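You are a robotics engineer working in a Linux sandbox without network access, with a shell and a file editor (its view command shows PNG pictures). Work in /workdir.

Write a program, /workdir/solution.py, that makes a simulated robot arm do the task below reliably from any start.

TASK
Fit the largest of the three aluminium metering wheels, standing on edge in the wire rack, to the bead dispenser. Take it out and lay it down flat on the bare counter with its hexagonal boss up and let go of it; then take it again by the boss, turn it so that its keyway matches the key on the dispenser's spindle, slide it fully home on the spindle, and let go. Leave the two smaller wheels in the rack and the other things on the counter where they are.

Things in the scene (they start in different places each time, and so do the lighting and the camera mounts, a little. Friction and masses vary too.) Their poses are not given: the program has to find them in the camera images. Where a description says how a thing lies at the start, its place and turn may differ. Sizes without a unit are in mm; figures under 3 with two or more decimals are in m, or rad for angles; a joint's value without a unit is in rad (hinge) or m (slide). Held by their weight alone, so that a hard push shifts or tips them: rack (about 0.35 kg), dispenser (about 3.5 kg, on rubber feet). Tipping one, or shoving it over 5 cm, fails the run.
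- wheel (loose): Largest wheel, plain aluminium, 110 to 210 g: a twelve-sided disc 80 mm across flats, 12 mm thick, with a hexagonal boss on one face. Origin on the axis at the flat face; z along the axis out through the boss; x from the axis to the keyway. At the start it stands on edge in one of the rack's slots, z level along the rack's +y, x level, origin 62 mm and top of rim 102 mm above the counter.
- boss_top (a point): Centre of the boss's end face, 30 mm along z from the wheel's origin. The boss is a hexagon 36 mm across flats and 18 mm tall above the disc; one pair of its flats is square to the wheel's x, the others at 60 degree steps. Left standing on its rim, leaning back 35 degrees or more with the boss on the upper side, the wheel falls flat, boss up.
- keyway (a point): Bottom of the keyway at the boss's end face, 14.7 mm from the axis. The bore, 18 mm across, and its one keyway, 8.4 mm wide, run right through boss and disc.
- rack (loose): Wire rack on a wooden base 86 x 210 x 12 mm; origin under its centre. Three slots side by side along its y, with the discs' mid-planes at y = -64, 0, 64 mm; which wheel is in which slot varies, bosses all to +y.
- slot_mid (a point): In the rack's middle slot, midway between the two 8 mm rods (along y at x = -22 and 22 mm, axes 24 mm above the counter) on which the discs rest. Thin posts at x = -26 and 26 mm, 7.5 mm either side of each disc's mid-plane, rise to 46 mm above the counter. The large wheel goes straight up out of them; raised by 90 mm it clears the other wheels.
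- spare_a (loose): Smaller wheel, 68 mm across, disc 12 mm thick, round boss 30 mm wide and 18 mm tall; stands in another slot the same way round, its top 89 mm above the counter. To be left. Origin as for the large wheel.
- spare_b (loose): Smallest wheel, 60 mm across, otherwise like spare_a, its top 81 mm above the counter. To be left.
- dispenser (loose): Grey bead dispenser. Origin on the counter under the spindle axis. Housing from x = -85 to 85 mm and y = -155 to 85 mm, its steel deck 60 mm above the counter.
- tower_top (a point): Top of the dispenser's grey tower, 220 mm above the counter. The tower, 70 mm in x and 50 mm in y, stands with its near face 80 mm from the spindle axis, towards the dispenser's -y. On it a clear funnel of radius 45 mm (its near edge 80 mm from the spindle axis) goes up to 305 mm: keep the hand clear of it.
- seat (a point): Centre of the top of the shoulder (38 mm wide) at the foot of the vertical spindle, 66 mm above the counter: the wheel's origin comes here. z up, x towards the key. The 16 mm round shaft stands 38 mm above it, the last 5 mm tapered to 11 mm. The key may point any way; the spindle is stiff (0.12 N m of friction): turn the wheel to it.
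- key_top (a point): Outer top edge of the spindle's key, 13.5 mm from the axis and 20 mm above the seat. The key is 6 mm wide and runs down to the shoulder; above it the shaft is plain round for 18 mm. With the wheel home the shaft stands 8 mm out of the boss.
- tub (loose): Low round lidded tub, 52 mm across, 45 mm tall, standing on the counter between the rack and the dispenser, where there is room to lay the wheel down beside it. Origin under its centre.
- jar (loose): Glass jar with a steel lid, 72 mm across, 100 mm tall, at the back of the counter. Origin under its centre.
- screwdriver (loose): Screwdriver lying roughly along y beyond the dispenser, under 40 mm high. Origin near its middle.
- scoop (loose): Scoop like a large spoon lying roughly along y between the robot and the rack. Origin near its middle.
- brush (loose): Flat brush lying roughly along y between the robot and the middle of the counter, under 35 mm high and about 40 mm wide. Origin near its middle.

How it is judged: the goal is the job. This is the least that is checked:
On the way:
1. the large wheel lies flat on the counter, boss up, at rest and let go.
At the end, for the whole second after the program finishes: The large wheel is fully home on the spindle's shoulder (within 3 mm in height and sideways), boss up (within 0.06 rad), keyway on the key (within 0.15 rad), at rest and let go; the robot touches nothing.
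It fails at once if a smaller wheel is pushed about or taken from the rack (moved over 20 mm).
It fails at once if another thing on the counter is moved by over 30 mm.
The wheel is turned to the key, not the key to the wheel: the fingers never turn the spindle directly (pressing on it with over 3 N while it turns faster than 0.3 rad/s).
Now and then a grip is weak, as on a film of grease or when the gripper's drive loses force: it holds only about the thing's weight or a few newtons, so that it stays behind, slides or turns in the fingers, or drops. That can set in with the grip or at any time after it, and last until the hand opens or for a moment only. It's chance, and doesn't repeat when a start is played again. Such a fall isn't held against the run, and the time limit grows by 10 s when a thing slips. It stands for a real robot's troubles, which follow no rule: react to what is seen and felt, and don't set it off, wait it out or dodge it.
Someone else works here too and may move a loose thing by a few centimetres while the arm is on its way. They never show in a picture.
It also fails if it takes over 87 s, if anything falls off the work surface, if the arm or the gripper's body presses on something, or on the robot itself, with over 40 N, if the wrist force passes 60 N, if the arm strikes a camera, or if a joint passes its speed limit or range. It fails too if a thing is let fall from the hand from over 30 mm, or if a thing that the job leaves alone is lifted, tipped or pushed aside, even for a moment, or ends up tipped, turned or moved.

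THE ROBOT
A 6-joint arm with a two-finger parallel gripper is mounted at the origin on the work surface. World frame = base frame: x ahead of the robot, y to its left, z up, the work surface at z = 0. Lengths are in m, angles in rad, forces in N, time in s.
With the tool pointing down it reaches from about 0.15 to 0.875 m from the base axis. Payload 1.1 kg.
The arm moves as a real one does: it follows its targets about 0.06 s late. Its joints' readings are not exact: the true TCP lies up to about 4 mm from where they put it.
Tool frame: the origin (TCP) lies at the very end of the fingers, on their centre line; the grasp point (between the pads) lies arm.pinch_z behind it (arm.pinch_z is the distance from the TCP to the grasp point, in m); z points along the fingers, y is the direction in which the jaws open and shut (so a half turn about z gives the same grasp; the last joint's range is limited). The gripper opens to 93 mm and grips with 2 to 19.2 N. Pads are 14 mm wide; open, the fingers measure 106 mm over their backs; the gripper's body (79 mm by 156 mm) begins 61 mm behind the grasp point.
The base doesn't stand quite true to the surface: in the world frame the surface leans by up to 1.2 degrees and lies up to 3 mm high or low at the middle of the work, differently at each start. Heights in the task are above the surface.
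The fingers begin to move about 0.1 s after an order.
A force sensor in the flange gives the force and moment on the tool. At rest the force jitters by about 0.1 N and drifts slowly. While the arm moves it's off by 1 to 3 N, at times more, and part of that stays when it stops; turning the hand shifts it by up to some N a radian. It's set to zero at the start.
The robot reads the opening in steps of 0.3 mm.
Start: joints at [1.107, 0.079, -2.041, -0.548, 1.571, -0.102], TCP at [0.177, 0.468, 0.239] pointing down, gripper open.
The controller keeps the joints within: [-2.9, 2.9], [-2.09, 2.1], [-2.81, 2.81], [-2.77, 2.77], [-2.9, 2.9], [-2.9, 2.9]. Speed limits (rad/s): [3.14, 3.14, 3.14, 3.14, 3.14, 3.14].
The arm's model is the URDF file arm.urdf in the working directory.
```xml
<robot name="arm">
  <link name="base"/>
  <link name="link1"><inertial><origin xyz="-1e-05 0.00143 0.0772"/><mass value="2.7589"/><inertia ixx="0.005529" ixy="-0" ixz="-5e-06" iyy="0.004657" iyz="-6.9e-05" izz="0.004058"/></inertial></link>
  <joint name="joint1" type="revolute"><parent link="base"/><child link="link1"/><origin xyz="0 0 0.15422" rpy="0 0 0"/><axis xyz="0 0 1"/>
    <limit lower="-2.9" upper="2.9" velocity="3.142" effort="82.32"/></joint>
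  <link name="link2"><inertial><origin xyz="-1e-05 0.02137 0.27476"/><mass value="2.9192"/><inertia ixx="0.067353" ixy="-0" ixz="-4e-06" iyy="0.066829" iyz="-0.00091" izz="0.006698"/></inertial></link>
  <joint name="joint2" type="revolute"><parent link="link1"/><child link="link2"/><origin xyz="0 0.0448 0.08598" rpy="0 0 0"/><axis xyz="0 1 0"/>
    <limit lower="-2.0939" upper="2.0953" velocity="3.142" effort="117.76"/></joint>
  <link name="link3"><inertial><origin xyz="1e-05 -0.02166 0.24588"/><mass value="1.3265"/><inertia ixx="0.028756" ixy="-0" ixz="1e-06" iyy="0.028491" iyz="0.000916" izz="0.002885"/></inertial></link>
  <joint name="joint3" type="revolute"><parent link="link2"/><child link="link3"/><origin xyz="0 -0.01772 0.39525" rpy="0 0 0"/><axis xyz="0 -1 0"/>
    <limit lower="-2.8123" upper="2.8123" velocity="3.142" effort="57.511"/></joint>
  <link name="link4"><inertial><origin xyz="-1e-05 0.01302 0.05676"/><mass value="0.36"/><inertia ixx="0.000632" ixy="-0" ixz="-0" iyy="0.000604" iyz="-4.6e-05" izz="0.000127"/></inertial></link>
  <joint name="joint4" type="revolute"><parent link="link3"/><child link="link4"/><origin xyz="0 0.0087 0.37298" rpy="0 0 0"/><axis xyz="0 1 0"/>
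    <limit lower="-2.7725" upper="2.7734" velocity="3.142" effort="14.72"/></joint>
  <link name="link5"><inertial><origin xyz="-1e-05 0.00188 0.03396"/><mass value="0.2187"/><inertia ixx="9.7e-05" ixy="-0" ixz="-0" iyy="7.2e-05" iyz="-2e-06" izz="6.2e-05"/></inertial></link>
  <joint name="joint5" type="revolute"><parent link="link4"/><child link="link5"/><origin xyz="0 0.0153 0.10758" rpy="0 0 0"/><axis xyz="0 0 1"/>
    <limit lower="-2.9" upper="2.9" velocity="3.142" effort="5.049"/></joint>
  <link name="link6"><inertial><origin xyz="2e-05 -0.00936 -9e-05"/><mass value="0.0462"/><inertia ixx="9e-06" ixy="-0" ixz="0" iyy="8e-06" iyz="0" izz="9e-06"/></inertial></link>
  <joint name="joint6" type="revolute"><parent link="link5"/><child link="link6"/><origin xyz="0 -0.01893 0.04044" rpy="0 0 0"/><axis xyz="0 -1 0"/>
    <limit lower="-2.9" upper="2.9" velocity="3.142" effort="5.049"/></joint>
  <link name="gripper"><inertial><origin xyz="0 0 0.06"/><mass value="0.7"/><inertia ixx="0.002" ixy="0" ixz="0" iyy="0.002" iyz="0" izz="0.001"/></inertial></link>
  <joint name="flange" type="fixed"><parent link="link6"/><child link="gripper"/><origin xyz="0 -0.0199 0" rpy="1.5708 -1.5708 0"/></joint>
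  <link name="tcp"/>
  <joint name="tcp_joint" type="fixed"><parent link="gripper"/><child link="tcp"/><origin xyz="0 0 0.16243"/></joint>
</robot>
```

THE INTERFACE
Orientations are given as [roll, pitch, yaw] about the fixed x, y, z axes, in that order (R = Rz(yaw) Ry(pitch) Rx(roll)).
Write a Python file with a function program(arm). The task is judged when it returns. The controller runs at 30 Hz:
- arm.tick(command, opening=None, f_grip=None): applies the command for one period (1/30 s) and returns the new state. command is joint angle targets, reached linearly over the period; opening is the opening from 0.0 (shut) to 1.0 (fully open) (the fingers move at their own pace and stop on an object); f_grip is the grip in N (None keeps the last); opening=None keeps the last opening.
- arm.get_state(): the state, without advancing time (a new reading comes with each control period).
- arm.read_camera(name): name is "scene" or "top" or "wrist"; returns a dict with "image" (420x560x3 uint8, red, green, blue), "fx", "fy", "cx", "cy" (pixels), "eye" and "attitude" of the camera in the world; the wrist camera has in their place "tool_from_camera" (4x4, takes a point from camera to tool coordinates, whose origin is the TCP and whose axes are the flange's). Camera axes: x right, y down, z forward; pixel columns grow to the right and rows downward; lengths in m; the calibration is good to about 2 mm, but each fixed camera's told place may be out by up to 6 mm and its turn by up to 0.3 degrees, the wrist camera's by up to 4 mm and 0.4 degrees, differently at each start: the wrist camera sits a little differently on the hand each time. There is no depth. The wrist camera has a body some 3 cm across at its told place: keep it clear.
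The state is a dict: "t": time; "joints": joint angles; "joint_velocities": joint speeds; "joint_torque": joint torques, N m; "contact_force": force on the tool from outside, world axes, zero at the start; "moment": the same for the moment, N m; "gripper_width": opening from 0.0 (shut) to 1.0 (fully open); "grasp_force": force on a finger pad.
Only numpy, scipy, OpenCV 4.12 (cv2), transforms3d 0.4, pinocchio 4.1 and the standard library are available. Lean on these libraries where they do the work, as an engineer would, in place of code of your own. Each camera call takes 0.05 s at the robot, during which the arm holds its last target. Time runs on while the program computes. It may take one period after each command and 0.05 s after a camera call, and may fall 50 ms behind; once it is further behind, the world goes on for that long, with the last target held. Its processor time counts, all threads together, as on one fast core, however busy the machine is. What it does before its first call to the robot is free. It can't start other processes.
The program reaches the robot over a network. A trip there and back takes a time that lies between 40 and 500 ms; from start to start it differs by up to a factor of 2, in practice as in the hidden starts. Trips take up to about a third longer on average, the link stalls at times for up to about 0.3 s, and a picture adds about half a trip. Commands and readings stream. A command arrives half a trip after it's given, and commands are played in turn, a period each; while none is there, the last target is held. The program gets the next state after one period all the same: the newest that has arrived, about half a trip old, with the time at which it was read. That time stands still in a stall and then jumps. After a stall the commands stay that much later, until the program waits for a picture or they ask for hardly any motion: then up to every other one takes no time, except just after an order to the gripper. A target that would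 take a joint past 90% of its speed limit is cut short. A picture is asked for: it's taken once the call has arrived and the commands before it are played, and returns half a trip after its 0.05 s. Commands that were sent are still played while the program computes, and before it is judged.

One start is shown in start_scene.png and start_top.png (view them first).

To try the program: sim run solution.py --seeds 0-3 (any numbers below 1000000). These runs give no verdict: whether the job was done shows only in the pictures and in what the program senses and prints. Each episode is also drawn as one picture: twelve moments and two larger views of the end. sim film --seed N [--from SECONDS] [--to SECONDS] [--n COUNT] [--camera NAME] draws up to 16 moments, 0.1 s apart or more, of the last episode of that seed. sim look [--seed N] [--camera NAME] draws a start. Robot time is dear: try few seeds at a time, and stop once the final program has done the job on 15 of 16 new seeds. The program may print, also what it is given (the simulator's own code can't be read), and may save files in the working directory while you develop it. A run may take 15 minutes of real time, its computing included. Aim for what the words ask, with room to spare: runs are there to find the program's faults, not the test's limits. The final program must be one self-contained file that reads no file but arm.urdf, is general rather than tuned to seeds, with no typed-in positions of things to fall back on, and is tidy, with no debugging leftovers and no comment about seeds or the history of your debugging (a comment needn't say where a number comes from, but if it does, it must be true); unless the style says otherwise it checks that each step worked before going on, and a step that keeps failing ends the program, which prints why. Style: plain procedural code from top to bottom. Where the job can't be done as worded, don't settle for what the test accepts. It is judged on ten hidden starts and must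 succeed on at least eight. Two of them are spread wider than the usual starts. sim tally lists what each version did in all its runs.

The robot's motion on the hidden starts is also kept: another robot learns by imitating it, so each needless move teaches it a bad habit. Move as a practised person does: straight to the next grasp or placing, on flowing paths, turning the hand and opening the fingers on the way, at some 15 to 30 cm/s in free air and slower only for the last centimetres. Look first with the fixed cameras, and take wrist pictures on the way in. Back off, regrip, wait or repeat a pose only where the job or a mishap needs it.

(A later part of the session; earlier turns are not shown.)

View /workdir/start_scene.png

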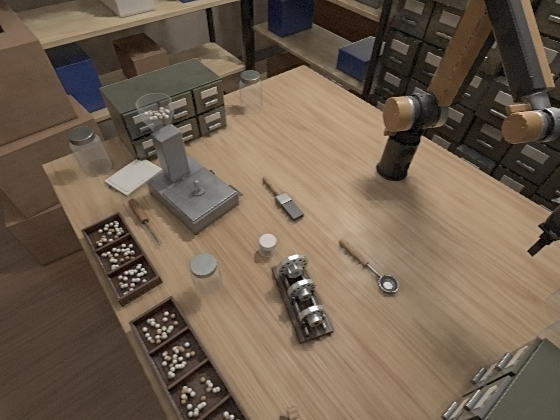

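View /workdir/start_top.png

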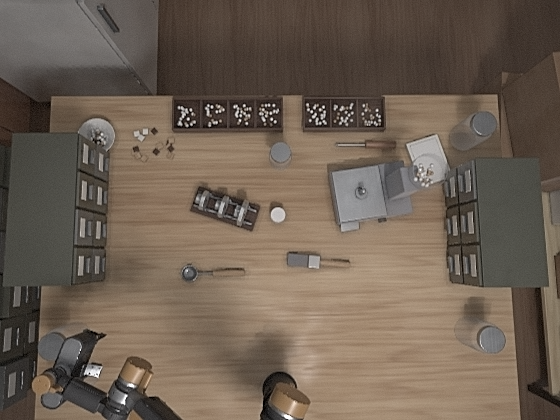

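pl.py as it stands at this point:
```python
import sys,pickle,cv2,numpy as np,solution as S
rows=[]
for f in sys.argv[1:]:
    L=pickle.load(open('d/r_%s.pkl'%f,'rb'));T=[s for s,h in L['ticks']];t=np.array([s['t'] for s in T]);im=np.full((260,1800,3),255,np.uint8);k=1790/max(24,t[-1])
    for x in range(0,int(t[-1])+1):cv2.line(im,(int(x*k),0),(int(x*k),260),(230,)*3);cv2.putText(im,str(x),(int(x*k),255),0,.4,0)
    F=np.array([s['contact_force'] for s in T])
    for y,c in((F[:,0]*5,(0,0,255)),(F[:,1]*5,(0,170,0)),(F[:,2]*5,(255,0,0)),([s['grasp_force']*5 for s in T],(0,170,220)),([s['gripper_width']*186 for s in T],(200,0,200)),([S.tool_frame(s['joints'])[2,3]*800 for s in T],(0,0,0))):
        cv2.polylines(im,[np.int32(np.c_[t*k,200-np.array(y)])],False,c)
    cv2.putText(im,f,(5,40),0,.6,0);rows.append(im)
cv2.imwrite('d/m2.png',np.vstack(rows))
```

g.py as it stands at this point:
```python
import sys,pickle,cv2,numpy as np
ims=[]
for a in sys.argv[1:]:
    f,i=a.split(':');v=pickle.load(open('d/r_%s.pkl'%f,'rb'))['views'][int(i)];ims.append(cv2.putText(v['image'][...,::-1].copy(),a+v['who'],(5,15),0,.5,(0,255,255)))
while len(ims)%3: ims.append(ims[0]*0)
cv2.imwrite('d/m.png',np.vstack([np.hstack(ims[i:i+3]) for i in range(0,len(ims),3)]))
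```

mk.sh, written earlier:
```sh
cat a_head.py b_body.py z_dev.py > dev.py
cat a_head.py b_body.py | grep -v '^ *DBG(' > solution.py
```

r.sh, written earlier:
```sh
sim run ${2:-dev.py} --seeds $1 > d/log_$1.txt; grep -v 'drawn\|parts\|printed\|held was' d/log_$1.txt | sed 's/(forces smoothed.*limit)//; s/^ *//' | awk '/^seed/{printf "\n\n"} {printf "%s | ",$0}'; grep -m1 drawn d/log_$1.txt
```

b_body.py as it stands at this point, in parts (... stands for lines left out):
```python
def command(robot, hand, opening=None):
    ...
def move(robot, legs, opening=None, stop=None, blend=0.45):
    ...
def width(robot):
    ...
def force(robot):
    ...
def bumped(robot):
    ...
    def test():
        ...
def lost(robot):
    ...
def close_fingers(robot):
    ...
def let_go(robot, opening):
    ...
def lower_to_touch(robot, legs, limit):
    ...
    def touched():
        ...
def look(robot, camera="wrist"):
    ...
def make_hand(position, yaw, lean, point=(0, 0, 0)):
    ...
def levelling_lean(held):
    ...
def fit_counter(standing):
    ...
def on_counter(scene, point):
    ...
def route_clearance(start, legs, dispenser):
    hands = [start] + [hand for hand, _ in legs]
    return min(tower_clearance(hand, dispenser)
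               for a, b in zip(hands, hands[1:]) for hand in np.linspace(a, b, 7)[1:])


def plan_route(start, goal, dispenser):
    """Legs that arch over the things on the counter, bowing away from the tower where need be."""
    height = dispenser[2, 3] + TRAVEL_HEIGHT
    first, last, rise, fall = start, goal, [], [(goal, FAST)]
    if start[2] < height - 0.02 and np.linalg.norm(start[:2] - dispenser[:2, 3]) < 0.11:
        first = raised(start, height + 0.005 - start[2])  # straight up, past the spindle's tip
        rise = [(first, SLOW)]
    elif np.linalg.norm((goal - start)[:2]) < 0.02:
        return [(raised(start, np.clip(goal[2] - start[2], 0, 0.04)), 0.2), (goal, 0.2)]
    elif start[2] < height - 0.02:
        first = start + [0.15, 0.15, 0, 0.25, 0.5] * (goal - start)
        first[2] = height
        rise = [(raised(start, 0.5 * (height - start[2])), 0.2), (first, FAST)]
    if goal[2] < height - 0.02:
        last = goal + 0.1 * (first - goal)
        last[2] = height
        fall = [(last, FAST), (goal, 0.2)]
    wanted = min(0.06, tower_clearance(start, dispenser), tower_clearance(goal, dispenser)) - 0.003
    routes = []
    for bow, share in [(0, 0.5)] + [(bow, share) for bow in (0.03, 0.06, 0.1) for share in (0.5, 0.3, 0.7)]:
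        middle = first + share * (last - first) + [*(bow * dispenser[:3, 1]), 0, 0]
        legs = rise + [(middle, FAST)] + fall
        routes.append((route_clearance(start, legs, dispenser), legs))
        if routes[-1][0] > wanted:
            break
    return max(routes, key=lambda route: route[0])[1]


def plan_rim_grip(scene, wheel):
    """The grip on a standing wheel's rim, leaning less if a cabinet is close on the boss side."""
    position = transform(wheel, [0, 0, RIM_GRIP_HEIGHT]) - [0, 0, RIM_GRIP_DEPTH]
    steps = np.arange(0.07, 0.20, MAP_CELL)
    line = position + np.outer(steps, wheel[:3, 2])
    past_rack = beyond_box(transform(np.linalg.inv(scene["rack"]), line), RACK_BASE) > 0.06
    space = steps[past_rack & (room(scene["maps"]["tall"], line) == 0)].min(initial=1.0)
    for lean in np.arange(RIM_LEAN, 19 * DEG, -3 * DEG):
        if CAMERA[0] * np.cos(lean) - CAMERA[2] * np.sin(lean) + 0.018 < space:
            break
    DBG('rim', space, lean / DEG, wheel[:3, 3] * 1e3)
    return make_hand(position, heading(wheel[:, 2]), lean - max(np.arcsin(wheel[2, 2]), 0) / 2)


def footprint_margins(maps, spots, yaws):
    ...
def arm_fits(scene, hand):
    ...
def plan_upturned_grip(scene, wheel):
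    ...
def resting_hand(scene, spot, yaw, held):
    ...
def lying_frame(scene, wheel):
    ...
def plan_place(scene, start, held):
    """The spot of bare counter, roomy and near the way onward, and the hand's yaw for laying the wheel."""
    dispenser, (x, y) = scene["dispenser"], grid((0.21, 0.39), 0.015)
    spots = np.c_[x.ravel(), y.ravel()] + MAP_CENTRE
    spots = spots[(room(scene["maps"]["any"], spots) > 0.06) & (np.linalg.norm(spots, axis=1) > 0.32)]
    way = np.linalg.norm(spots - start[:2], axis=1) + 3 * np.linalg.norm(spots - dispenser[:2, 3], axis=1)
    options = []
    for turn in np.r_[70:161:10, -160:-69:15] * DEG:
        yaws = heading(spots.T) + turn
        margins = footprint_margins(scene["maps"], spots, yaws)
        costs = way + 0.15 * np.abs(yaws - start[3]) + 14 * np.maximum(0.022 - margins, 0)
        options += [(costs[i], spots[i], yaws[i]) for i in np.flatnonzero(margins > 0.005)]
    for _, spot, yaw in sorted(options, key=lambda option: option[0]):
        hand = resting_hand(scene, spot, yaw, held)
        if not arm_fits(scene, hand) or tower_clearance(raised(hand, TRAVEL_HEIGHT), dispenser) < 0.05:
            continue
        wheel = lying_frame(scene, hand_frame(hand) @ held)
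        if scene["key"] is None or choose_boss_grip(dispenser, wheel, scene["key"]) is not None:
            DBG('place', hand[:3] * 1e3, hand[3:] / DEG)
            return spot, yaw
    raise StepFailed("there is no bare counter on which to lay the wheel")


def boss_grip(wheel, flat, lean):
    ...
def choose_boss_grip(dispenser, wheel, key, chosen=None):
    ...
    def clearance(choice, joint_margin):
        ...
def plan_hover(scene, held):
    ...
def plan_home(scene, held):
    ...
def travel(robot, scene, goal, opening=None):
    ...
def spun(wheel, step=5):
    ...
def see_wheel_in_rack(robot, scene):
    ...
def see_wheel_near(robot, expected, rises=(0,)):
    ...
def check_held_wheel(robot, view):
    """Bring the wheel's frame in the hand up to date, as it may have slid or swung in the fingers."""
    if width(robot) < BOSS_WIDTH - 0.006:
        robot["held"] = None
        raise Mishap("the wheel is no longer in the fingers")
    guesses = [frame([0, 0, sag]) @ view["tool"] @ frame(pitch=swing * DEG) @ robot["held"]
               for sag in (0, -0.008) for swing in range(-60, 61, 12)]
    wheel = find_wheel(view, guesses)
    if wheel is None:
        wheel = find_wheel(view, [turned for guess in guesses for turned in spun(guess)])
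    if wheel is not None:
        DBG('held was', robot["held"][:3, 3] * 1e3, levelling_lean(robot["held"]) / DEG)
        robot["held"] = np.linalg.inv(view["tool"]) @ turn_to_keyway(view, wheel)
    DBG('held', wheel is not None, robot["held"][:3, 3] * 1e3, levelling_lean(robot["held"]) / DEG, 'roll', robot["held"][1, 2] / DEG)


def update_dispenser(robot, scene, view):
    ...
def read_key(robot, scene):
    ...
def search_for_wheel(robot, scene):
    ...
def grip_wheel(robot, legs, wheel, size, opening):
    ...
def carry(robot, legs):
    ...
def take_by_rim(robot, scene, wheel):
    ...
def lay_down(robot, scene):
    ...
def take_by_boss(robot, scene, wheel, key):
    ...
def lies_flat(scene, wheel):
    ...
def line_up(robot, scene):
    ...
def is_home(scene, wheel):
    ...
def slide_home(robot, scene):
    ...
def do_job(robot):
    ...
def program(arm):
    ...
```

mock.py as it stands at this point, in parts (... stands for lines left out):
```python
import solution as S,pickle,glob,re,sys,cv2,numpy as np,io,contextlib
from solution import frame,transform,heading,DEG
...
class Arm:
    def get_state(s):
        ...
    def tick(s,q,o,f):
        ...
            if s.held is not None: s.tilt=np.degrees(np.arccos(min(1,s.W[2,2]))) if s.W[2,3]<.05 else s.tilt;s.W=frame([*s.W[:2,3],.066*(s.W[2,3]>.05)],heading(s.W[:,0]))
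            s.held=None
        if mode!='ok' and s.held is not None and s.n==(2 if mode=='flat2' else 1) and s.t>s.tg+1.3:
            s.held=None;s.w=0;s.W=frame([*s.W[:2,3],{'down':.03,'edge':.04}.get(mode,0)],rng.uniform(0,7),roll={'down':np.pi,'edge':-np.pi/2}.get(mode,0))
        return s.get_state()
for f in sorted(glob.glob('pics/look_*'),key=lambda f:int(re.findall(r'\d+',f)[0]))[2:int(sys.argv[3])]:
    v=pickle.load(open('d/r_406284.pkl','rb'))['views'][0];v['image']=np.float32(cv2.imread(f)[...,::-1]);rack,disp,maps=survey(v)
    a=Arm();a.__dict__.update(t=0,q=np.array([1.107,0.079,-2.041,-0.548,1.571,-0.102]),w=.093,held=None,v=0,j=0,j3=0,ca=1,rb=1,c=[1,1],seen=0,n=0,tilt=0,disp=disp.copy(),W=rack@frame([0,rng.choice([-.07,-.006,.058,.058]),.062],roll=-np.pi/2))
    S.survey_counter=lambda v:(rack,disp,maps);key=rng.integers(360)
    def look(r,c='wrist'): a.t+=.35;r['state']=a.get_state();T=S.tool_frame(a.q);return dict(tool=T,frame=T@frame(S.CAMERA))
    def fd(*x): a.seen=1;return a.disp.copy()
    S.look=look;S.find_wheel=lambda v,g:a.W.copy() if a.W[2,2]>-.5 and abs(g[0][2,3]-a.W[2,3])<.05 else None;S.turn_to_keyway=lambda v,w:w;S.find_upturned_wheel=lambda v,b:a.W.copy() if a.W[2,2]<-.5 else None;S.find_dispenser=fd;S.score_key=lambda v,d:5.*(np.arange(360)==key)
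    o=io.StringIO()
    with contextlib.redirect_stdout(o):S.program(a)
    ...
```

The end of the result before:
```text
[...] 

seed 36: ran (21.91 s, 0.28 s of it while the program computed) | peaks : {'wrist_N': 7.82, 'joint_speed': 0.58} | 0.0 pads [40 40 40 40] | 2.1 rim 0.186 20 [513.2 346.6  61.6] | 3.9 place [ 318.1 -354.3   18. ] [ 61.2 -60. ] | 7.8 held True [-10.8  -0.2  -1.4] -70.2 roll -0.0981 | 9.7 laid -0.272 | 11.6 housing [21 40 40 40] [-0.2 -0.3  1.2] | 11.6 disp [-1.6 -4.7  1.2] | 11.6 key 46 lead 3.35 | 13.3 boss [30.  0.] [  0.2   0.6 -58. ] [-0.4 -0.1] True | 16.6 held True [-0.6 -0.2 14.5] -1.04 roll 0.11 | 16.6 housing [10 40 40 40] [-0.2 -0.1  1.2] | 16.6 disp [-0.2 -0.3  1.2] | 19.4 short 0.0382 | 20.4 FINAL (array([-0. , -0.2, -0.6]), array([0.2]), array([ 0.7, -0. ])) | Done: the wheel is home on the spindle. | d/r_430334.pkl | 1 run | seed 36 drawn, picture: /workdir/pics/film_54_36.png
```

```bash
cd /workdir; wc -l solution.py; awk 'length>118{print FILENAME": "FNR": "length}' solution.py; sed -n '1,62p' solution.py; sed -n '/- looking/,$p' solution.py
```

```text
1079 solution.py
"""Fit the largest metering wheel to the bead dispenser.

The wheel is taken from the rack by its rim with the hand leaning one way, and laid flat by
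leaning the hand the other way. The key is then read with the wrist camera, the wheel is taken
by the pair of boss flats that will keep the hand clear of the tower, and slid on by feel.

A "hand" is [x, y, z, yaw, lean] of the TCP: yaw is the heading of the camera's side of the
gripper, and a positive lean tips the gripper's body over to that side. Frames are 4x4 matrices.
"""
import cv2
import numpy as np
import pinocchio as pin
from scipy.ndimage import gaussian_filter1d, map_coordinates
from scipy.optimize import least_squares
from scipy.spatial import cKDTree

cv2.setNumThreads(1)

# Robot
MODEL = pin.buildModelFromUrdf("arm.urdf")
DATA = MODEL.createData()
TCP = MODEL.getFrameId("tcp")
PERIOD = 1 / 30
FULL_OPENING = 0.093
FULL_GRIP = 19.2
FAST, SLOW, TOUCH = 0.28, 0.09, 0.009  # m/s: in free air, close to things, feeling for contact
JOINT_SPEED = 1.8
ARM_OFFSET = 0.051  # the wrist lies this far to the left of the first joint's axis
CAMERA = (0.064, 0.0175, -0.142)  # the wrist camera in the tool frame, near enough for planning
HAND_BALLS = np.array(  # (x, y, z, radius) around the gripper's body, the camera and the wrist
    [(x, y, z, 0) for x in (-0.0395, 0, 0.0395) for y in np.linspace(-0.078, 0.078, 13)
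     for z in (-0.0725, -0.15)] + [(*CAMERA, 0.028), (0, 0, -0.19, 0.04)])
DEG = np.pi / 180

# Things
DISC_WIDTH, DISC_TOP, BOSS_WIDTH, BOSS_TOP = 0.080, 0.012, 0.036, 0.030
POCKETS = np.array([[0.032 * np.cos(a), 0.032 * np.sin(a), DISC_TOP]
                    for a in np.arange(12) * 30 * DEG])  # dark spots on the large wheel's face
RACK_BASE = (-0.043, 0.043, -0.105, 0.105)
RACK_AXIS_HEIGHT = 0.062
HOUSING = (-0.085, 0.085, -0.155, 0.085)
DECK, SEAT = 0.060, 0.066
KEY_HEIGHT, SHAFT_HEIGHT = 0.020, 0.038

# Plan
MAP_CENTRE, MAP_REACH, MAP_CELL = (0.42, 0.0), (0.40, 0.68), 0.004
RIM_LEAN, MAX_LEAN = 35 * DEG, 60 * DEG
RIM_GRIP_DEPTH, RIM_GRIP_HEIGHT = 0.005, 0.009  # TCP past the axis, and above the flat face
BOSS_GRIP_HEIGHT = 0.0145
BOSS_OPENING = 0.066
BOSS_UP = 0.8  # least upward part of the wheel's axis at which the boss can be taken
TRAVEL_HEIGHT = 0.132
ATTEMPTS = 5


class StepFailed(Exception):
    """A step cannot be made to work; the message says why."""


class Mishap(Exception):
    """A step went wrong, but the job can go on from wherever the wheel now is."""

# ---------------------------------------------------------------- looking

def travel(robot, scene, goal, opening=None):
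    move(robot, plan_route(robot["hand"], goal, scene["dispenser"]), opening)


def spun(wheel, step=5):
    """Guesses for a wheel whose turn about its own axis is not known."""
    return [wheel @ frame(yaw=spin * DEG) for spin in range(-15, 15, step)]


def see_wheel_in_rack(robot, scene):
    """Look at the rack from the boss side, from a second angle if need be; the wheel or None."""
    rack = scene["rack"]
    guesses = [guess for rise in (-0.008, 0, 0.008)
               for guess in spun(rack @ frame([0, 0, RACK_AXIS_HEIGHT + rise], roll=-np.pi / 2))]
    for eye, lean in (([0, 0.172, 0.275], 26 * DEG), ([0.02, 0.22, 0.27], 34 * DEG)):
        travel(robot, scene, make_hand(transform(rack, eye), heading(rack[:, 1]), lean, CAMERA), FULL_OPENING)
        wheel = find_wheel(look(robot), guesses)
        if wheel is not None:
            return wheel
    return None


def see_wheel_near(robot, expected, rises=(0,)):
    """The wheel, keyway included, seen from where the hand is now; or None."""
    view = look(robot)
    wheel = find_wheel(view, [guess for rise in rises for guess in spun(frame([0, 0, rise]) @ expected)])
    return None if wheel is None else turn_to_keyway(view, wheel)


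def check_held_wheel(robot, view):
    """Bring the wheel's frame in the hand up to date, as it may have slid or swung in the fingers."""
    if width(robot) < BOSS_WIDTH - 0.006:
        robot["held"] = None
        raise Mishap("the wheel is no longer in the fingers")
    guesses = [frame([0, 0, sag]) @ view["tool"] @ frame(pitch=swing * DEG) @ robot["held"]
               for sag in (0, -0.008) for swing in range(-60, 61, 12)]
    wheel = find_wheel(view, guesses)
    if wheel is None:
        wheel = find_wheel(view, [turned for guess in guesses for turned in spun(guess)])
    if wheel is not None:
        robot["held"] = np.linalg.inv(view["tool"]) @ turn_to_keyway(view, wheel)


def update_dispenser(robot, scene, view):
    """Find the dispenser afresh; False if the camera is too far off the deck to place it exactly."""
    found = find_dispenser(view, scene["dispenser"], robot["held"])
    if found is None:
        raise StepFailed("the wrist camera does not show the dispenser")
    scene["dispenser"] = found
    return beyond_box(transform(np.linalg.inv(found), view["frame"][:3, 3]), HOUSING) < 0


def read_key(robot, scene):
    """Look down on the spindle, the gripper on the side away from the tower, and note the key's angle."""
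    scores = 0
    for eye in ([0.002, 0.028, 0.277], [-0.004, 0.012, 0.27], [0.02, 0.015, 0.27]):
        dispenser = scene["dispenser"]
        travel(robot, scene, make_hand(transform(dispenser, eye), heading(dispenser[:, 0]), -13 * DEG, CAMERA))
        view = look(robot)
        if update_dispenser(robot, scene, view):
            scores = scores + score_key(view, scene["dispenser"])
            scene["key"], lead = best_angle(scores)
            if lead > 1.2:
                return
    if scene["key"] is None or lead < 0.3:
        raise StepFailed("the spindle's key cannot be made out")


def search_for_wheel(robot, scene):
    """Find a wheel that got away: in the rack if the hand is over it, else below and around the hand."""
    near, robot["held"] = robot["hand"], None
    move(robot, [(raised(near, max(TRAVEL_HEIGHT - near[2], 0)), 0.2)], FULL_OPENING)
    if beyond_box(transform(np.linalg.inv(scene["rack"]), near[:3]), RACK_BASE) < 0.03:
        wheel = see_wheel_in_rack(robot, scene)
        if wheel is not None:
            return wheel
    for offset in ((0, 0), (0, 0.17), (-0.14, 0), (0, -0.17), (0.14, 0)):
        below = on_counter(scene, near[:2] + offset)
        hand = make_hand(below + [0, 0, 0.36], np.clip(near[3], heading(below) - 2, heading(below) + 2),
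                         -14 * DEG, CAMERA)
        while tower_clearance(hand, scene["dispenser"]) < 0.04:
            hand[:3] += 0.01 * scene["dispenser"][:3, 1]
        if np.hypot(hand[0], hand[1]) < 0.2 or not reachable(hand):
            continue
        travel(robot, scene, hand)
        view = look(robot)
        flat = [frame([0, 0, z]) for z in (0, 0.02, 0.04, DECK, 0.08, 0.1)]
        propped = [frame([0, 0, z + 0.04 * np.sin(tip * DEG)], side * DEG, tip * DEG)
                   for z, tip in ((0, 20), (0, 45), (0, 70), (0, 90), (DECK, 20), (DECK, 45))
                   for side in range(0, 360, 30)]
        wheel = find_wheel(view, [guess for rest in flat for guess in spun(frame(below) @ rest)])
        if wheel is None:
            wheel = find_upturned_wheel(view, below)
        if wheel is None:
            wheel = find_wheel(view, [guess for rest in propped for guess in spun(frame(below) @ rest, 10)])
        if wheel is not None and wheel[2, 3] - 0.04 * np.hypot(*wheel[:2, 2]) > below[2] - 0.012:
            return turn_to_keyway(view, wheel)
    raise StepFailed("the wheel got away and cannot be found")


# ---------------------------------------------------------------- the steps of the job

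def grip_wheel(robot, legs, wheel, size, opening):
    """Go in along the legs and close the fingers on a part of the wheel that is `size` wide."""
    if not move(robot, legs, opening, stop=bumped(robot)):
        move(robot, [(legs[-2][0], 0.2)], blend=0.15)
        raise Mishap("the hand met something on its way to the wheel")
    close_fingers(robot)
    if abs(width(robot) - size) > 0.004:
        let_go(robot, opening)
        raise Mishap("the fingers did not close on the wheel as planned")
    robot["held"] = np.linalg.inv(hand_frame(robot["hand"])) @ wheel


def carry(robot, legs):
    dropped, struck = lost(robot), bumped(robot)
    if move(robot, legs, stop=lambda: dropped() or struck()):
        return
    if dropped():
        robot["held"] = None
        raise Mishap("the wheel slipped out of the fingers")
    raise Mishap("the hand met something while carrying the wheel")


def take_by_rim(robot, scene, wheel):
    grip = plan_rim_grip(scene, wheel) if wheel[2, 2] > -0.5 else plan_upturned_grip(scene, wheel)
    if not reachable(grip):
        raise StepFailed("the wheel's rim is out of the hand's reach")
    before = grip + [0.015 * np.cos(grip[3]), 0.015 * np.sin(grip[3]), 0.03, 0, 0]
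    nearby = np.all(np.abs(before - robot["hand"]) < [0.15, 0.15, 0.15, 0.3, 0.3])
    legs = [(before, 0.22)] if nearby else plan_route(robot["hand"], before, scene["dispenser"])
    grip_wheel(robot, legs + [(grip, SLOW)], wheel, DISC_WIDTH, FULL_OPENING)


def lay_down(robot, scene):
    """Lift the held wheel, lay it boss up on bare counter and let go; returns its frame."""
    start = robot["hand"]
    lifted = raised(start, np.clip(on_counter(scene, start)[2] + 0.157 - start[2], 0, 0.12))
    spot, yaw = plan_place(scene, lifted, robot["held"])
    above = raised(resting_hand(scene, spot, yaw, robot["held"]), 0.028)
    carry(robot, [(start + 0.25 * (lifted - start), 0.12), (lifted, FAST)]
          + plan_route(lifted, above, scene["dispenser"]))
    check_held_wheel(robot, look(robot))
    rest = resting_hand(scene, spot, yaw, robot["held"])
    if not lower_to_touch(robot, [(raised(rest, 0.007), 0.06), (raised(rest, -0.018), TOUCH)], 3.0):
        raise StepFailed("the wheel does not meet the counter")
    if robot["hand"][2] > rest[2] + 0.014:
        x, y = grid(MAP_REACH, MAP_CELL)
        distances = np.hypot(x + MAP_CENTRE[0] - spot[0], y + MAP_CENTRE[1] - spot[1])
        scene["maps"]["any"] = np.minimum(scene["maps"]["any"], distances - 0.04)
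        raise Mishap("something is in the way where the wheel was to be laid")
    scene["counter"][2] += robot["hand"][2] - rest[2]
    wheel = lying_frame(scene, hand_frame(robot["hand"]) @ robot["held"])
    let_go(robot, FULL_OPENING)
    return wheel


def take_by_boss(robot, scene, wheel, key):
    """Look at the wheel from just above the planned grip, then take it by the boss."""
    choice = choose_boss_grip(scene["dispenser"], wheel, key)
    for _ in range(ATTEMPTS):
        if choice is None:
            raise StepFailed("no grip on the boss keeps the hand in reach and clear of the tower")
        above = raised(boss_grip(wheel, *choice), 0.06)
        travel(robot, scene, above, BOSS_OPENING if robot["hand"][2] > wheel[2, 3] + 0.04 else None)
        wheel = see_wheel_near(robot, wheel)
        if wheel is None or wheel[2, 2] < BOSS_UP:
            raise Mishap("the wheel does not lie boss up where it was left")
        scene["laid"] = scene["laid"] or lies_flat(scene, wheel)
        choice = choose_boss_grip(scene["dispenser"], wheel, key, choice)
        if choice is not None:
            grip = boss_grip(wheel, *choice)
            if abs(grip[3] - above[3]) < 0.6 and np.linalg.norm((grip - above)[:2]) < 0.045:
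                grip_wheel(robot, [(raised(grip, 0.025), 0.2), (grip, SLOW)], wheel, BOSS_WIDTH, BOSS_OPENING)
                return
    raise StepFailed("the wheel is seen in a different place at each look")


def lies_flat(scene, wheel):
    return wheel[2, 2] > np.cos(4 * DEG) and wheel[2, 3] < on_counter(scene, wheel[:3, 3])[2] + 0.009


def line_up(robot, scene):
    """Carry the wheel above the spindle and measure both in one picture; returns the hand for home."""
    for _ in range(ATTEMPTS):
        carry(robot, plan_route(robot["hand"], plan_hover(scene, robot["held"]), scene["dispenser"]))
        view = look(robot)
        check_held_wheel(robot, view)
        if update_dispenser(robot, scene, view):
            home = plan_home(scene, robot["held"])
            if (abs(robot["held"][1, 2]) > 4 * DEG or not reachable(home, 0.02)
                    or tower_clearance(home, scene["dispenser"]) < 0.003):
                raise Mishap("the wheel has turned too far in the fingers")
            return home
    raise StepFailed("the dispenser is seen in a different place at each look")


def is_home(scene, wheel):
    offset = wheel[:3, 3] - transform(scene["dispenser"], [0, 0, SEAT])
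    return np.linalg.norm(offset[:2]) < 0.006 and offset[2] < 0.004 and wheel[2, 2] > np.cos(4 * DEG)


def slide_home(robot, scene):
    """Slide the wheel down the spindle, twisting if it meets the key; let go and check that it is home."""
    home = line_up(robot, scene)
    entry = (raised(home, SHAFT_HEIGHT + 0.007), 0.12)
    for twist in (0, 7 * DEG, -7 * DEG):
        goal = home + [0, 0, 0, twist, 0]
        if twist:
            entry = (raised(goal, robot["hand"][2] - goal[2] + 0.003), 0.008)
        lower_to_touch(robot, [entry, (raised(goal, 0.003), 0.025), (raised(goal, -0.01), TOUCH)], 4.0)
        if robot["hand"][2] - home[2] > 0.004:
            check_held_wheel(robot, look(robot))  # it may only have sagged in the fingers
            home[2] = plan_home(scene, robot["held"])[2]
        short = robot["hand"][2] - home[2]
        if abs(short - KEY_HEIGHT) > 0.007:
            break
    if short > 0.008:
        move(robot, [(raised(robot["hand"], SHAFT_HEIGHT + 0.015 - short), 0.05)])
        if short < KEY_HEIGHT + 0.007:
            scene["key"] = None
        raise Mishap(f"the wheel stopped {short * 1000:.0f} mm short of the shoulder")
    let_go(robot, BOSS_OPENING)
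    move(robot, [(raised(robot["hand"], 0.05), 0.2)])
    seat = scene["dispenser"] @ frame([0, 0, SEAT], scene["key"])
    wheel = see_wheel_near(robot, seat, rises=(0, KEY_HEIGHT))
    if wheel is None or not is_home(scene, wheel):
        raise Mishap("the wheel is not home on the shoulder")


def do_job(robot):
    rack, dispenser, maps = survey_counter(look(robot, "top"))
    scene = {"rack": rack, "dispenser": dispenser, "maps": maps, "key": None, "laid": False}
    look(robot)  # calibrates the wrist camera
    wheel = see_wheel_in_rack(robot, scene)
    if wheel is None:
        raise StepFailed("the large wheel is not to be seen in the rack")
    scene["counter"] = fit_counter(wheel)
    dispenser[:3, 3] = on_counter(scene, dispenser[:3, 3])

    for attempt in range(ATTEMPTS):
        try:
            if attempt > 0:
                wheel = search_for_wheel(robot, scene) if robot["held"] is None else lay_down(robot, scene)
                if is_home(scene, wheel):
                    return
            if wheel[2, 2] < BOSS_UP:
                take_by_rim(robot, scene, wheel)
                wheel = lay_down(robot, scene)
            if scene["key"] is None:
                read_key(robot, scene)
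            if choose_boss_grip(scene["dispenser"], wheel, scene["key"]) is None:
                take_by_boss(robot, scene, wheel, None)  # no one grip reaches: lay it down turned first
                wheel = lay_down(robot, scene)
            take_by_boss(robot, scene, wheel, scene["key"])
            if not scene["laid"]:
                raise Mishap("the wheel did not come to lie flat on the counter")
            slide_home(robot, scene)
            return
        except Mishap as mishap:
            print(f"Mishap: {mishap}.")
    raise StepFailed(f"the job went wrong {ATTEMPTS} times")


def program(arm):
    state = arm.get_state()
    tool = tool_frame(state["joints"])
    robot = {"arm": arm, "state": state, "joints": state["joints"], "camera_shift": None,
             "hand": make_hand(tool[:3, 3], heading(tool[:, 0]), 0), "held": None}
    try:
        do_job(robot)
        print("Done: the wheel is home on the spindle.")
    except StepFailed as failure:
        print(f"Stopped: {failure}.")
```

```bash
cd /workdir; python3 - <<'E'
s=open('b_body.py').read()
a='''        raise Mishap("the wheel is not home on the shoulder")
'''
s=s.replace(a,a+'''    seated = np.linalg.inv(seat) @ wheel
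    print(f"The wheel is seen {np.linalg.norm(seated[:3, 3]) * 1000:.1f} mm from the seat,"
          f" its keyway {abs(heading(seated[:, 0])):.2f} rad from the key.")
''')
s=s.replace("# no one grip reaches: lay it down turned first","# no grip suits both ends: turn it first")
open('b_body.py','w').write(s)
E
sh mk.sh; sh r.sh 1000-1007 solution.py
```

```text


seed 1000: ran (30.03 s, 0.25 s of it while the program computed) | peaks : {'wrist_N': 16.71, 'joint_speed': 0.57}; upsets: ['dispenser was moved 30 mm at 5.5 s'] | Mishap: the hand met something while carrying the wheel. | Mishap: the hand met something while carrying the wheel. | Done: the wheel is home on the spindle. | 

seed 1001: ran (22.28 s, 0.28 s of it while the program computed) | peaks : {'wrist_N': 16.96, 'joint_speed': 0.57}; upsets: ['dispenser was moved 31 mm at 10.7 s'] | Done: the wheel is home on the spindle. | 

seed 1002: ran (42.38 s, 0.34 s of it while the program computed) | peaks : {'wrist_N': 39.39, 'joint_speed': 0.58} | Mishap: the wheel stopped 19 mm short of the shoulder. | Done: the wheel is home on the spindle. | 

seed 1003: ran (21.13 s, 0.26 s of it while the program computed) | peaks : {'wrist_N': 8.55, 'joint_speed': 0.58}; upsets: ['dispenser was moved 34 mm at 9.4 s'] | Done: the wheel is home on the spindle. | 

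seed 1004: ran (24.31 s, 0.24 s of it while the program computed) | peaks : {'wrist_N': 20.46, 'joint_speed': 0.58}; upsets: ['dispenser was moved 32 mm at 6.3 s'] | Done: the wheel is home on the spindle. | 

seed 1005: ran (22.02 s, 0.28 s of it while the program computed) | peaks : {'wrist_N': 8.83, 'joint_speed': 0.57} | Done: the wheel is home on the spindle. | 

seed 1006: ran (21.69 s, 0.18 s of it while the program computed) | peaks : {'wrist_N': 19.46, 'joint_speed': 0.58}; upsets: ['dispenser was moved 27 mm at 5.8 s'] | Done: the wheel is home on the spindle. | 

seed 1007: ran (22.22 s, 0.29 s of it while the program computed) | peaks : {'wrist_N': 12.87, 'joint_speed': 0.57}; upsets: ['dispenser was moved 19 mm at 6.1 s'] | Done: the wheel is home on the spindle. | 8 run | seed 1000 drawn, picture: /workdir/pics/film_62_1000.png
```

```bash
cd /workdir; grep seen d/log_1000-1007.txt; sh r.sh 1000; sh r.sh 1002; grep 'keyway\|parts' d/log_1002.txt; A=$(grep -oh 'r_[0-9]*' d/log_1000.txt d/log_1002.txt | cut -c3-); python3 pl.py $A; set -- $A; python3 g.py $1:0 $1:3 $2:4 $2:6 $2:7 $2:11
```

View /workdir/d/m2.png

View /workdir/d/m.png

```text
    The wheel is seen 0.9 mm from the seat, its keyway 0.02 rad from the key.
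    The wheel is seen 0.4 mm from the seat, its keyway 0.02 rad from the key.
    The wheel is seen 0.4 mm from the seat, its keyway 0.00 rad from the key.
    The wheel is seen 0.7 mm from the seat, its keyway 0.00 rad from the key.
    The wheel is seen 0.6 mm from the seat, its keyway 0.00 rad from the key.
    The wheel is seen 0.8 mm from the seat, its keyway 0.00 rad from the key.
    The wheel is seen 0.5 mm from the seat, its keyway 0.01 rad from the key.
    The wheel is seen 0.7 mm from the seat, its keyway 0.00 rad from the key.


seed 1000: ran (30.11 s, 0.3 s of it while the program computed) | peaks : {'wrist_N': 14.94, 'joint_speed': 0.57}; upsets: ['dispenser was moved 30 mm at 5.5 s'] | 0.0 pads [40 40 40 40] | 2.4 rim 1 35 [574.  279.4  55.2] | 4.2 place [ 361.3 -250.2    8.1] [ 74.7 -55.5] | 7.5 held True [-10.9  -0.    1.9] -55.9 roll 0.236 | 9.1 laid 1.05 | 11.7 housing [ 4 40 40 40] [ 1.3  0.9 -3.7] | 11.7 disp [-16.7  17.1  -3.7] | 11.7 key 68 lead 4.01 | 13.8 boss [30.  0.] [  0.9  -0.8 -60.7] [-0.  -1.1] True | Mishap: the hand met something while carrying the wheel. | 16.6 place [ 359.7 -254.8   14.6] [54.7  0. ] | Mishap: the hand met something while carrying the wheel. | 17.3 place [ 359.7 -254.8   14.6] [54.7  0. ] | 18.7 held True [-0.4  0.2 14.3] -0.317 roll -0.911 | 20.4 laid -0.585 | 21.4 boss [30.  0.] [  0.6  -0.2 -60.3] [ 0.2 -0.3] True | 24.9 held True [-0.7  0.2 14.1] -0.607 roll -0.991 | 24.9 housing [ 0 40 40 40] [-0.5  0.   1.3] | 24.9 disp [17.3 -2.8  1.3] | 27.6 short 1.36 | 28.5 FINAL (array([-0.2,  0.2,  0.9]), array([1.3]), array([-1. ,  0.9])) | Done: the wheel is home on the spindle. | d/r_382316.pkl | 1 run | seed 1000 drawn, picture: /workdir/pics/film_63_1000.png


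seed 1002: ran (22.6 s, 0.36 s of it while the program computed) | peaks : {'wrist_N': 16.53, 'joint_speed': 0.58} | 0.0 pads [40 40 40 40] | 2.8 rim 1 35 [549.8 115.5  60.7] | 4.8 place [ 272.5 -310.6   10.7] [ 60.6 -55.3] | 8.0 held True [-9.4 -0.   0.3] -55.9 roll -0.101 | 9.6 laid 1.74 | 11.9 housing [22 40 40 40] [ 0.1  0.1 -0.6] | 11.9 disp [-6.9  0.  -0.6] | 11.9 key 88 lead 3.03 | 13.8 boss [30.  0.] [ -0.3  -1.1 -59.7] [-0.3  0.5] True | 17.2 held True [ 0.4 -0.1 14.1] -0.88 roll -0.15 | 17.2 housing [33 39 35 40] [ 0.1 -0.   0.6] | 17.2 disp [ 2.6 -0.8  0.6] | 19.9 short 1.56 | 20.9 FINAL (array([-0.3, -0.1,  0.6]), array([0.2]), array([0.1, 0.9])) | Done: the wheel is home on the spindle. | d/r_401298.pkl | 1 run | seed 1002 drawn, picture: /workdir/pics/film_64_1002.png
    8.0 keyway 0 [3.4 5.5]
    11.9 parts 89 2.38 86 3.86 eye [  8.9  26.4 209.4]
    13.8 keyway 0 [3.9 6.7]
    17.2 keyway 0 [4.1 4.2]
    20.9 keyway 0 [3.7 5.4]
    The wheel is seen 0.7 mm from the seat, its keyway 0.00 rad from the key.
Traceback (most recent call last):
  File "/workdir/g.py", line 4, in <module>
    f,i=a.split(':');v=pickle.load(open('d/r_%s.pkl'%f,'rb'))['views'][int(i)];ims.append(cv2.putText(v['image'][...,::-1].copy(),a+v['who'],(5,15),0,.5,(0,255,255)))
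                       ~~~~~~~~~~~~~~~~~~~~~~~~~~~~~~~~~~~~~~~~~~~~~~~^^^^^^^^
IndexError: list index out of range
```

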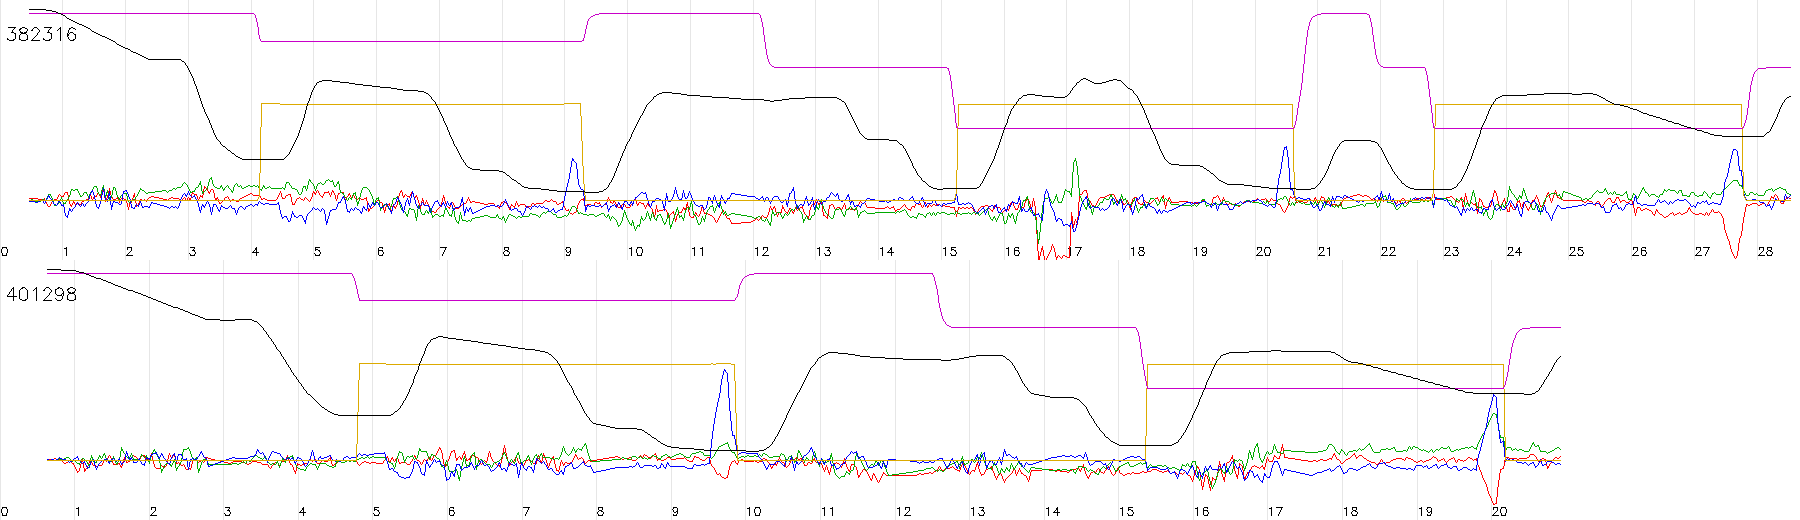

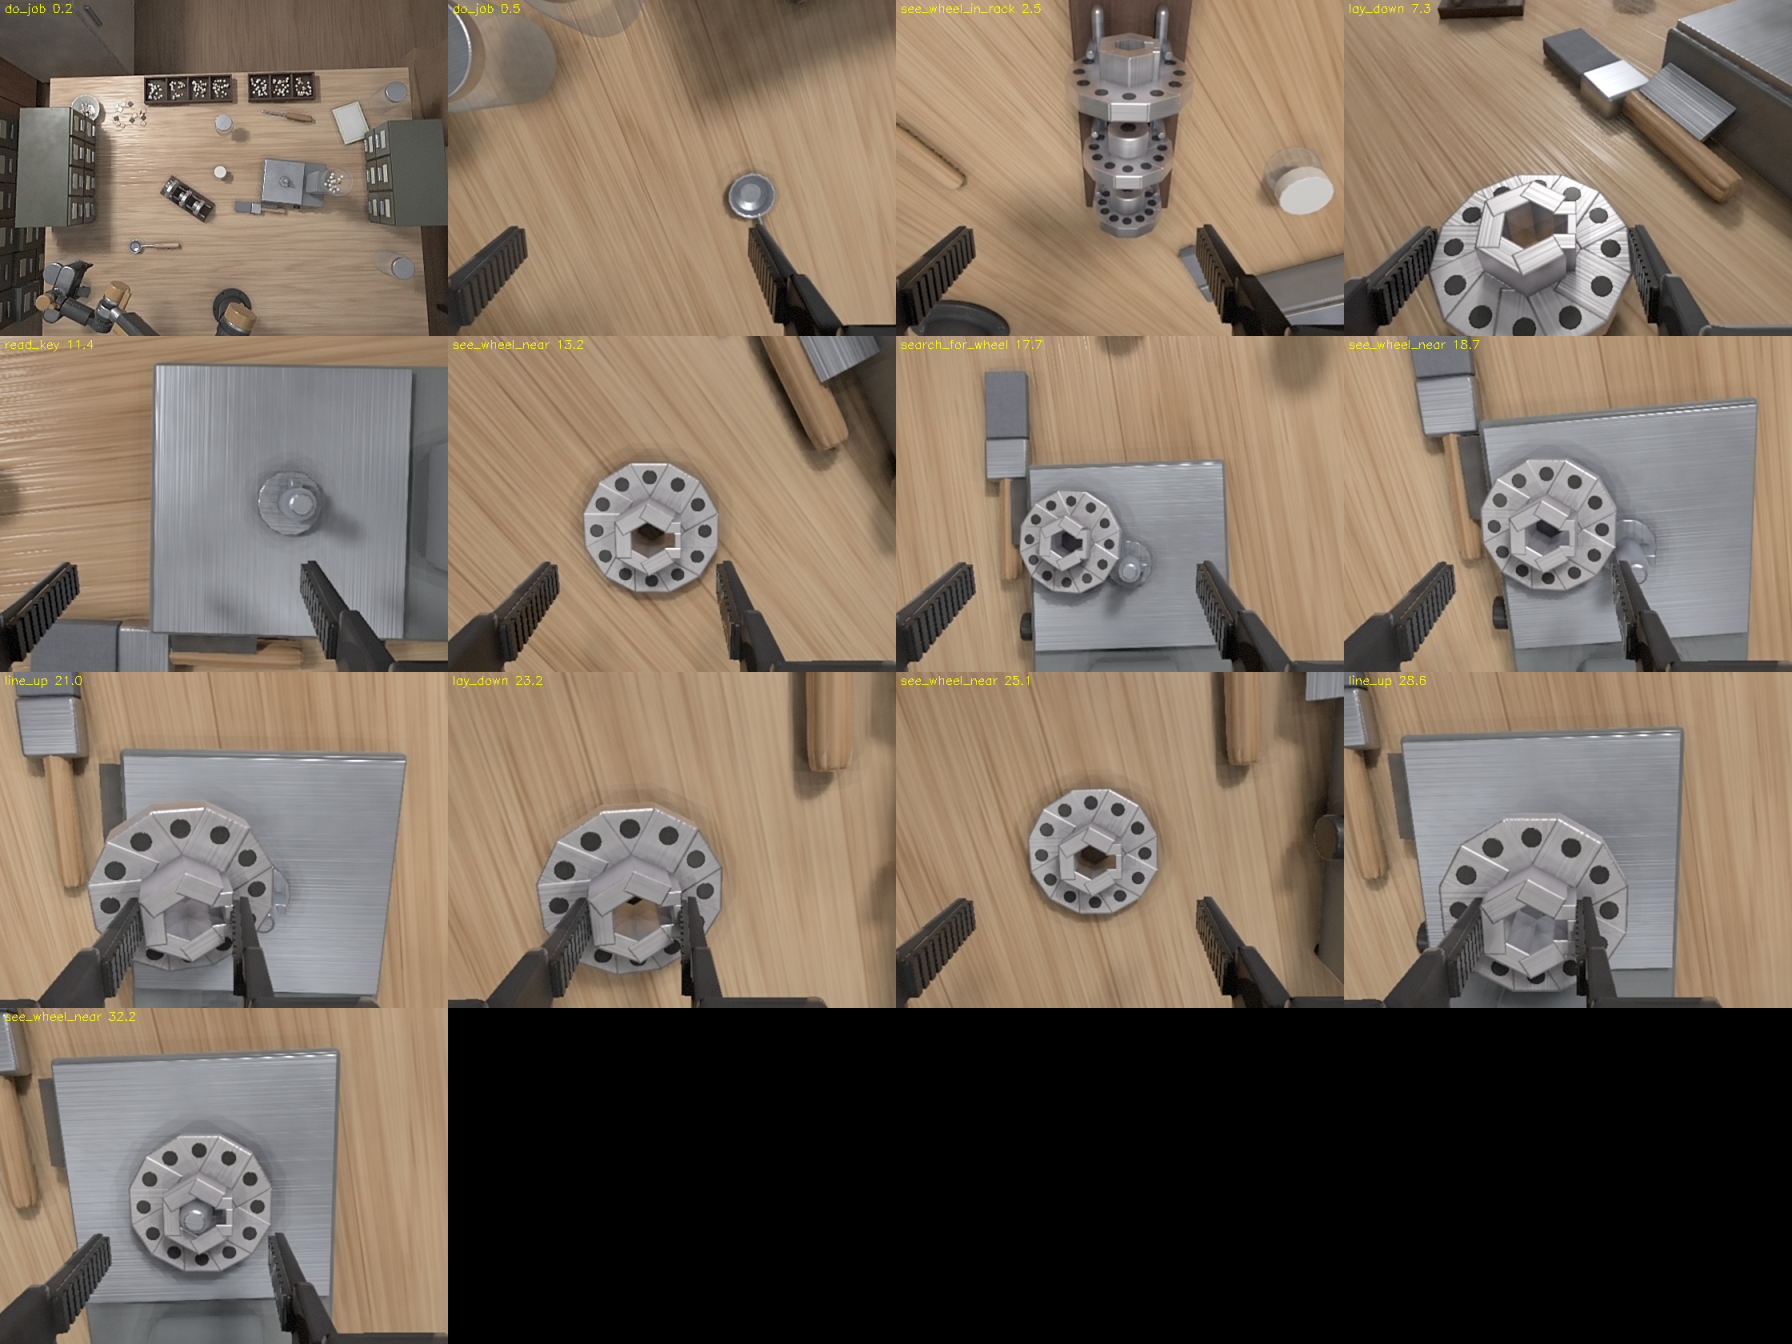

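```bash
cd /workdir; sim film --seed 1000 --from 16.1 --to 16.8 --n 4 --camera top; python3 - <<'E'
from solution import *
import pickle
np.set_printoptions(precision=1,suppress=True,linewidth=200)
L=pickle.load(open('d/r_382316.pkl','rb'));V=L['views']
for v in V:v['image']=np.float32(v['image'])
d=find_dispenser(V[4],survey_counter(V[0])[1],None);print(d[:3,3]*1e3,heading(d[:,0])/DEG)
for s,h in L['ticks']:
    if 16.1<s['t']<16.7:
        T=tool_frame(s['joints']);J=np.array([DATA.oMi[n].translation for n in(4,5,6)]);D=tower_distances(transform(T,HAND_BALLS[:,:3]),d)-HAND_BALLS[:,3]
        print('%.2f'%s['t'],transform(np.linalg.inv(d),T[:3,3])*1e3,round(heading(T[:,0])/DEG),round(D.min()*1e3),tower_distances(J,d)*1e3,s['contact_force'],s['moment'])
E
ls -t pics | head -1
```

```text
picture: /workdir/pics/part_0_1000.png
[604.  -67.3  -3. ] -13.995410992640226
16.11 [-170.7 -216.3  112.1] 26 56 [272.6 178.4 151. ] [-0.8 -3.5 -1.4] [-0. -0.  0.]
16.14 [-166.6 -210.9  117.9] 27 50 [269.  173.5 144.8] [-0.4 -2.8 -0.4] [-0.  0.  0.]
16.18 [-162.4 -205.   122.8] 29 44 [265.2 168.5 138.3] [-1.9 -4.8 -0.8] [ 0. -0.  0.]
16.21 [-158.  -198.7  126.7] 31 37 [261.4 163.3 131.7] [-1.9 -2.7 -0.6] [ 0. -0.  0.]
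16.24 [-153.6 -191.9  129.6] 33 31 [257.4 158.  124.9] [-0.7 -2.4  0.6] [-0. -0.  0.]
16.27 [-149.1 -184.7  131.6] 35 25 [253.3 152.6 118. ] [-1.5 -1.4 -2.3] [ 0. -0.  0.]
16.31 [-144.5 -177.2  133.2] 37 20 [249.1 147.2 111.2] [-1.7 -0.  -1.7] [-0.  0.  0.]
16.34 [-139.8 -169.4  134.1] 38 15 [244.8 141.7 104.3] [-0.3 -0.1 -2.3] [ 0. -0.  0.]
16.38 [-135.  -161.5  134.5] 40 12 [240.4 136.2  97.5] [ 0.2  0.7 -2.3] [-0.  0.  0.]
16.41 [-130.4 -153.4  134.5] 41 9 [235.9 130.8  90.9] [-0.4 -1.7 -1.7] [ 0. -0.  0.]
16.44 [-125.7 -145.3  134.4] 43 5 [231.4 125.6  84.6] [-2.1 -2.5 -1.5] [ 0. -0. -0.]
16.48 [-121.  -137.3  134.3] 45 0 [227.  120.6  78.8] [ 0.4 -2.5 -3. ] [ 0. -0.  0.]
16.51 [-116.2 -129.2  134.2] 46 0 [222.6 116.   73.3] [-1.8 -3.1 -3. ] [ 0. -0.  0.]
16.54 [-111.5 -121.2  134.2] 47 0 [218.3 111.8  68.5] [-15.6  -8.7  -2.6] [ 0.3 -0.1 -1.2]
16.57 [-108.2 -114.6  133.1] 49 0 [214.6 108.2  64.6] [-10.7  -5.7  -3.5] [ 0.   0.3 -0.6]
16.61 [-104.  -106.7  132.6] 51 0 [210.6 104.7  61. ] [-9.3 -1.5 -4.1] [ 0.1  0.3 -0.4]
16.64 [-99.7 -99.2 132.2] 52 0 [206.6 101.5  58. ] [-14.2   0.4   1. ] [-0.   1.3 -0.5]
16.68 [-95.3 -91.4 131.9] 54 0 [202.7  98.7  55.7] [-12.    0.2   2. ] [ 0.   1.1 -0.4]
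part_0_1000.png
```

```bash
cd /workdir; python3 - <<'E'
def sub(s,a,b):
    assert a in s,a
    return s.replace(a,b)
s=open('b_body.py').read()
a=s.index("    routes = []\n");b=s.index("def plan_rim_grip")
s=s[:a]+'''    bows = [(bow, share) for bow in (0.03, 0.06, 0.1, 0.15, 0.22) for share in (0.5, 0.25, 0.75)]
    routes = []
    for bow, share in [(0, 0.5)] + bows:
        middle = first + share * (last - first) + [*(bow * dispenser[:3, 1]), 0, 0]
        legs = rise + [(middle, FAST)] + fall
        clearance = route_clearance(start, legs, dispenser)
        if clearance > min(wanted, 0.005):
            routes.append((min(clearance, wanted) - 0.06 * bow, legs))
        if clearance > wanted:
            break
    if not routes:
        raise StepFailed("there is no way for the hand past the tower")
    return max(routes, key=lambda route: route[0])[1]


'''+s[b:]
s=sub(s,"np.linspace(a, b, 7)[1:])","np.linspace(a, b, 3 + int(np.linalg.norm((b - a)[:3]) / 0.02))[1:])")
s=sub(s,'''    return min(tower_clearance(hand, dispenser)
               for a, b in zip(hands, hands[1:]) for hand in''','''    return min(tower_clearance(hand, dispenser) for a, b in zip(hands, hands[1:])
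               for hand in''')
s=sub(s,'''    options = []
    for turn in''','''    way += 2 * np.maximum((dispenser[:2, 3] - spots) @ dispenser[:2, 1] - 0.04, 0)  # the way round the tower
    options = []
    for turn in''')
a=s.index("    if wheel is not None:\n        DBG('held was'");b=s.index("    DBG('held', ")
s=s[:a]+'''    if wheel is None:
        return
    if width(robot) > BOSS_OPENING:
        wheel = turn_to_keyway(view, wheel)
    else:  # a finger on the boss may hide the keyway, which is known by then
        keyway = (view["tool"] @ robot["held"])[:, 0]
        wheel = max((wheel @ frame(yaw=k * 30 * DEG) for k in range(12)), key=lambda turned: turned[:, 0] @ keyway)
    robot["held"] = np.linalg.inv(view["tool"]) @ wheel
'''+s[b:]
open('b_body.py','w').write(s)
s=open('mock.py').read()
s=sub(s,"disp=disp.copy(),W","disp=disp@frame([.035*np.cos(th),.035*np.sin(th),0]),W")
s=sub(s,"    a=Arm();","    th=rng.uniform(0,6.3);a=Arm();")
open('mock.py','w').write(s)
E
sh mk.sh; for i in 0 2 3 4; do (python3 mock.py ok $i 40; python3 mock.py ok 1$i 40) > d/mock$i.txt & done; wait; cat d/mock?.txt | wc -l; cat d/mock?.txt | grep -v Done; cat d/mock?.txt | sort -k2 | tail -4; echo; cat d/mock?.txt | sort -n -k10 | head -4; echo;cat d/mock?.txt | sort -n -k11 | head -4; cat d/mock?.txt | awk '{print substr($7,4)}' | sort -n | head -2; grep -h keyway d/log_*.txt | grep '\[' | tr -d '[]' | awk '{print $5-$4, $1}' | sort -n | head -8
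```

```text
304
37 t22.7 v1.8 j2.67 j3 -2.68 arm80 base172 hand 55 28 tilt 0 Done: the wheel is home on the spindle.
9 t22.8 v1.8 j2.67 j3 -2.23 arm80 base323 hand 31 12 tilt 0 Done: the wheel is home on the spindle.
27 t23.1 v1.8 j2.63 j3 -2.54 arm80 base226 hand 25 24 tilt 0 Done: the wheel is home on the spindle.
9 t23.2 v1.8 j2.67 j3 -2.23 arm80 base323 hand 15 27 tilt 0 Done: the wheel is home on the spindle.

40 t20.7 v1.8 j2.40 j3 -2.67 arm80 base175 hand 8 14 tilt 0 Done: the wheel is home on the spindle.
40 t21.0 v1.8 j2.60 j3 -2.67 arm80 base175 hand 8 12 tilt 0 Done: the wheel is home on the spindle.
40 t21.3 v1.8 j2.40 j3 -2.67 arm80 base176 hand 8 11 tilt 0 Done: the wheel is home on the spindle.
29 t19.6 v1.8 j2.45 j3 -2.70 arm80 base165 hand 10 11 tilt 0 Done: the wheel is home on the spindle.

33 t21.6 v1.8 j2.57 j3 -2.70 arm80 base165 hand 15 9 tilt 0 Done: the wheel is home on the spindle.
36 t19.9 v1.8 j2.59 j3 -2.46 arm80 base260 hand 14 9 tilt 0 Done: the wheel is home on the spindle.
19 t19.7 v1.8 j2.53 j3 -2.49 arm102 base246 hand 21 10 tilt 0 Done: the wheel is home on the spindle.
25 t22.1 v1.8 j2.66 j3 -2.64 arm80 base184 hand 20 10 tilt 0 Done: the wheel is home on the spindle.
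77
79
0 10.1
0.1 17.2
0.1 17.3
0.4 16.6
0.5 16.5
0.5 17.2
0.6 19.7
0.6 20.9
```

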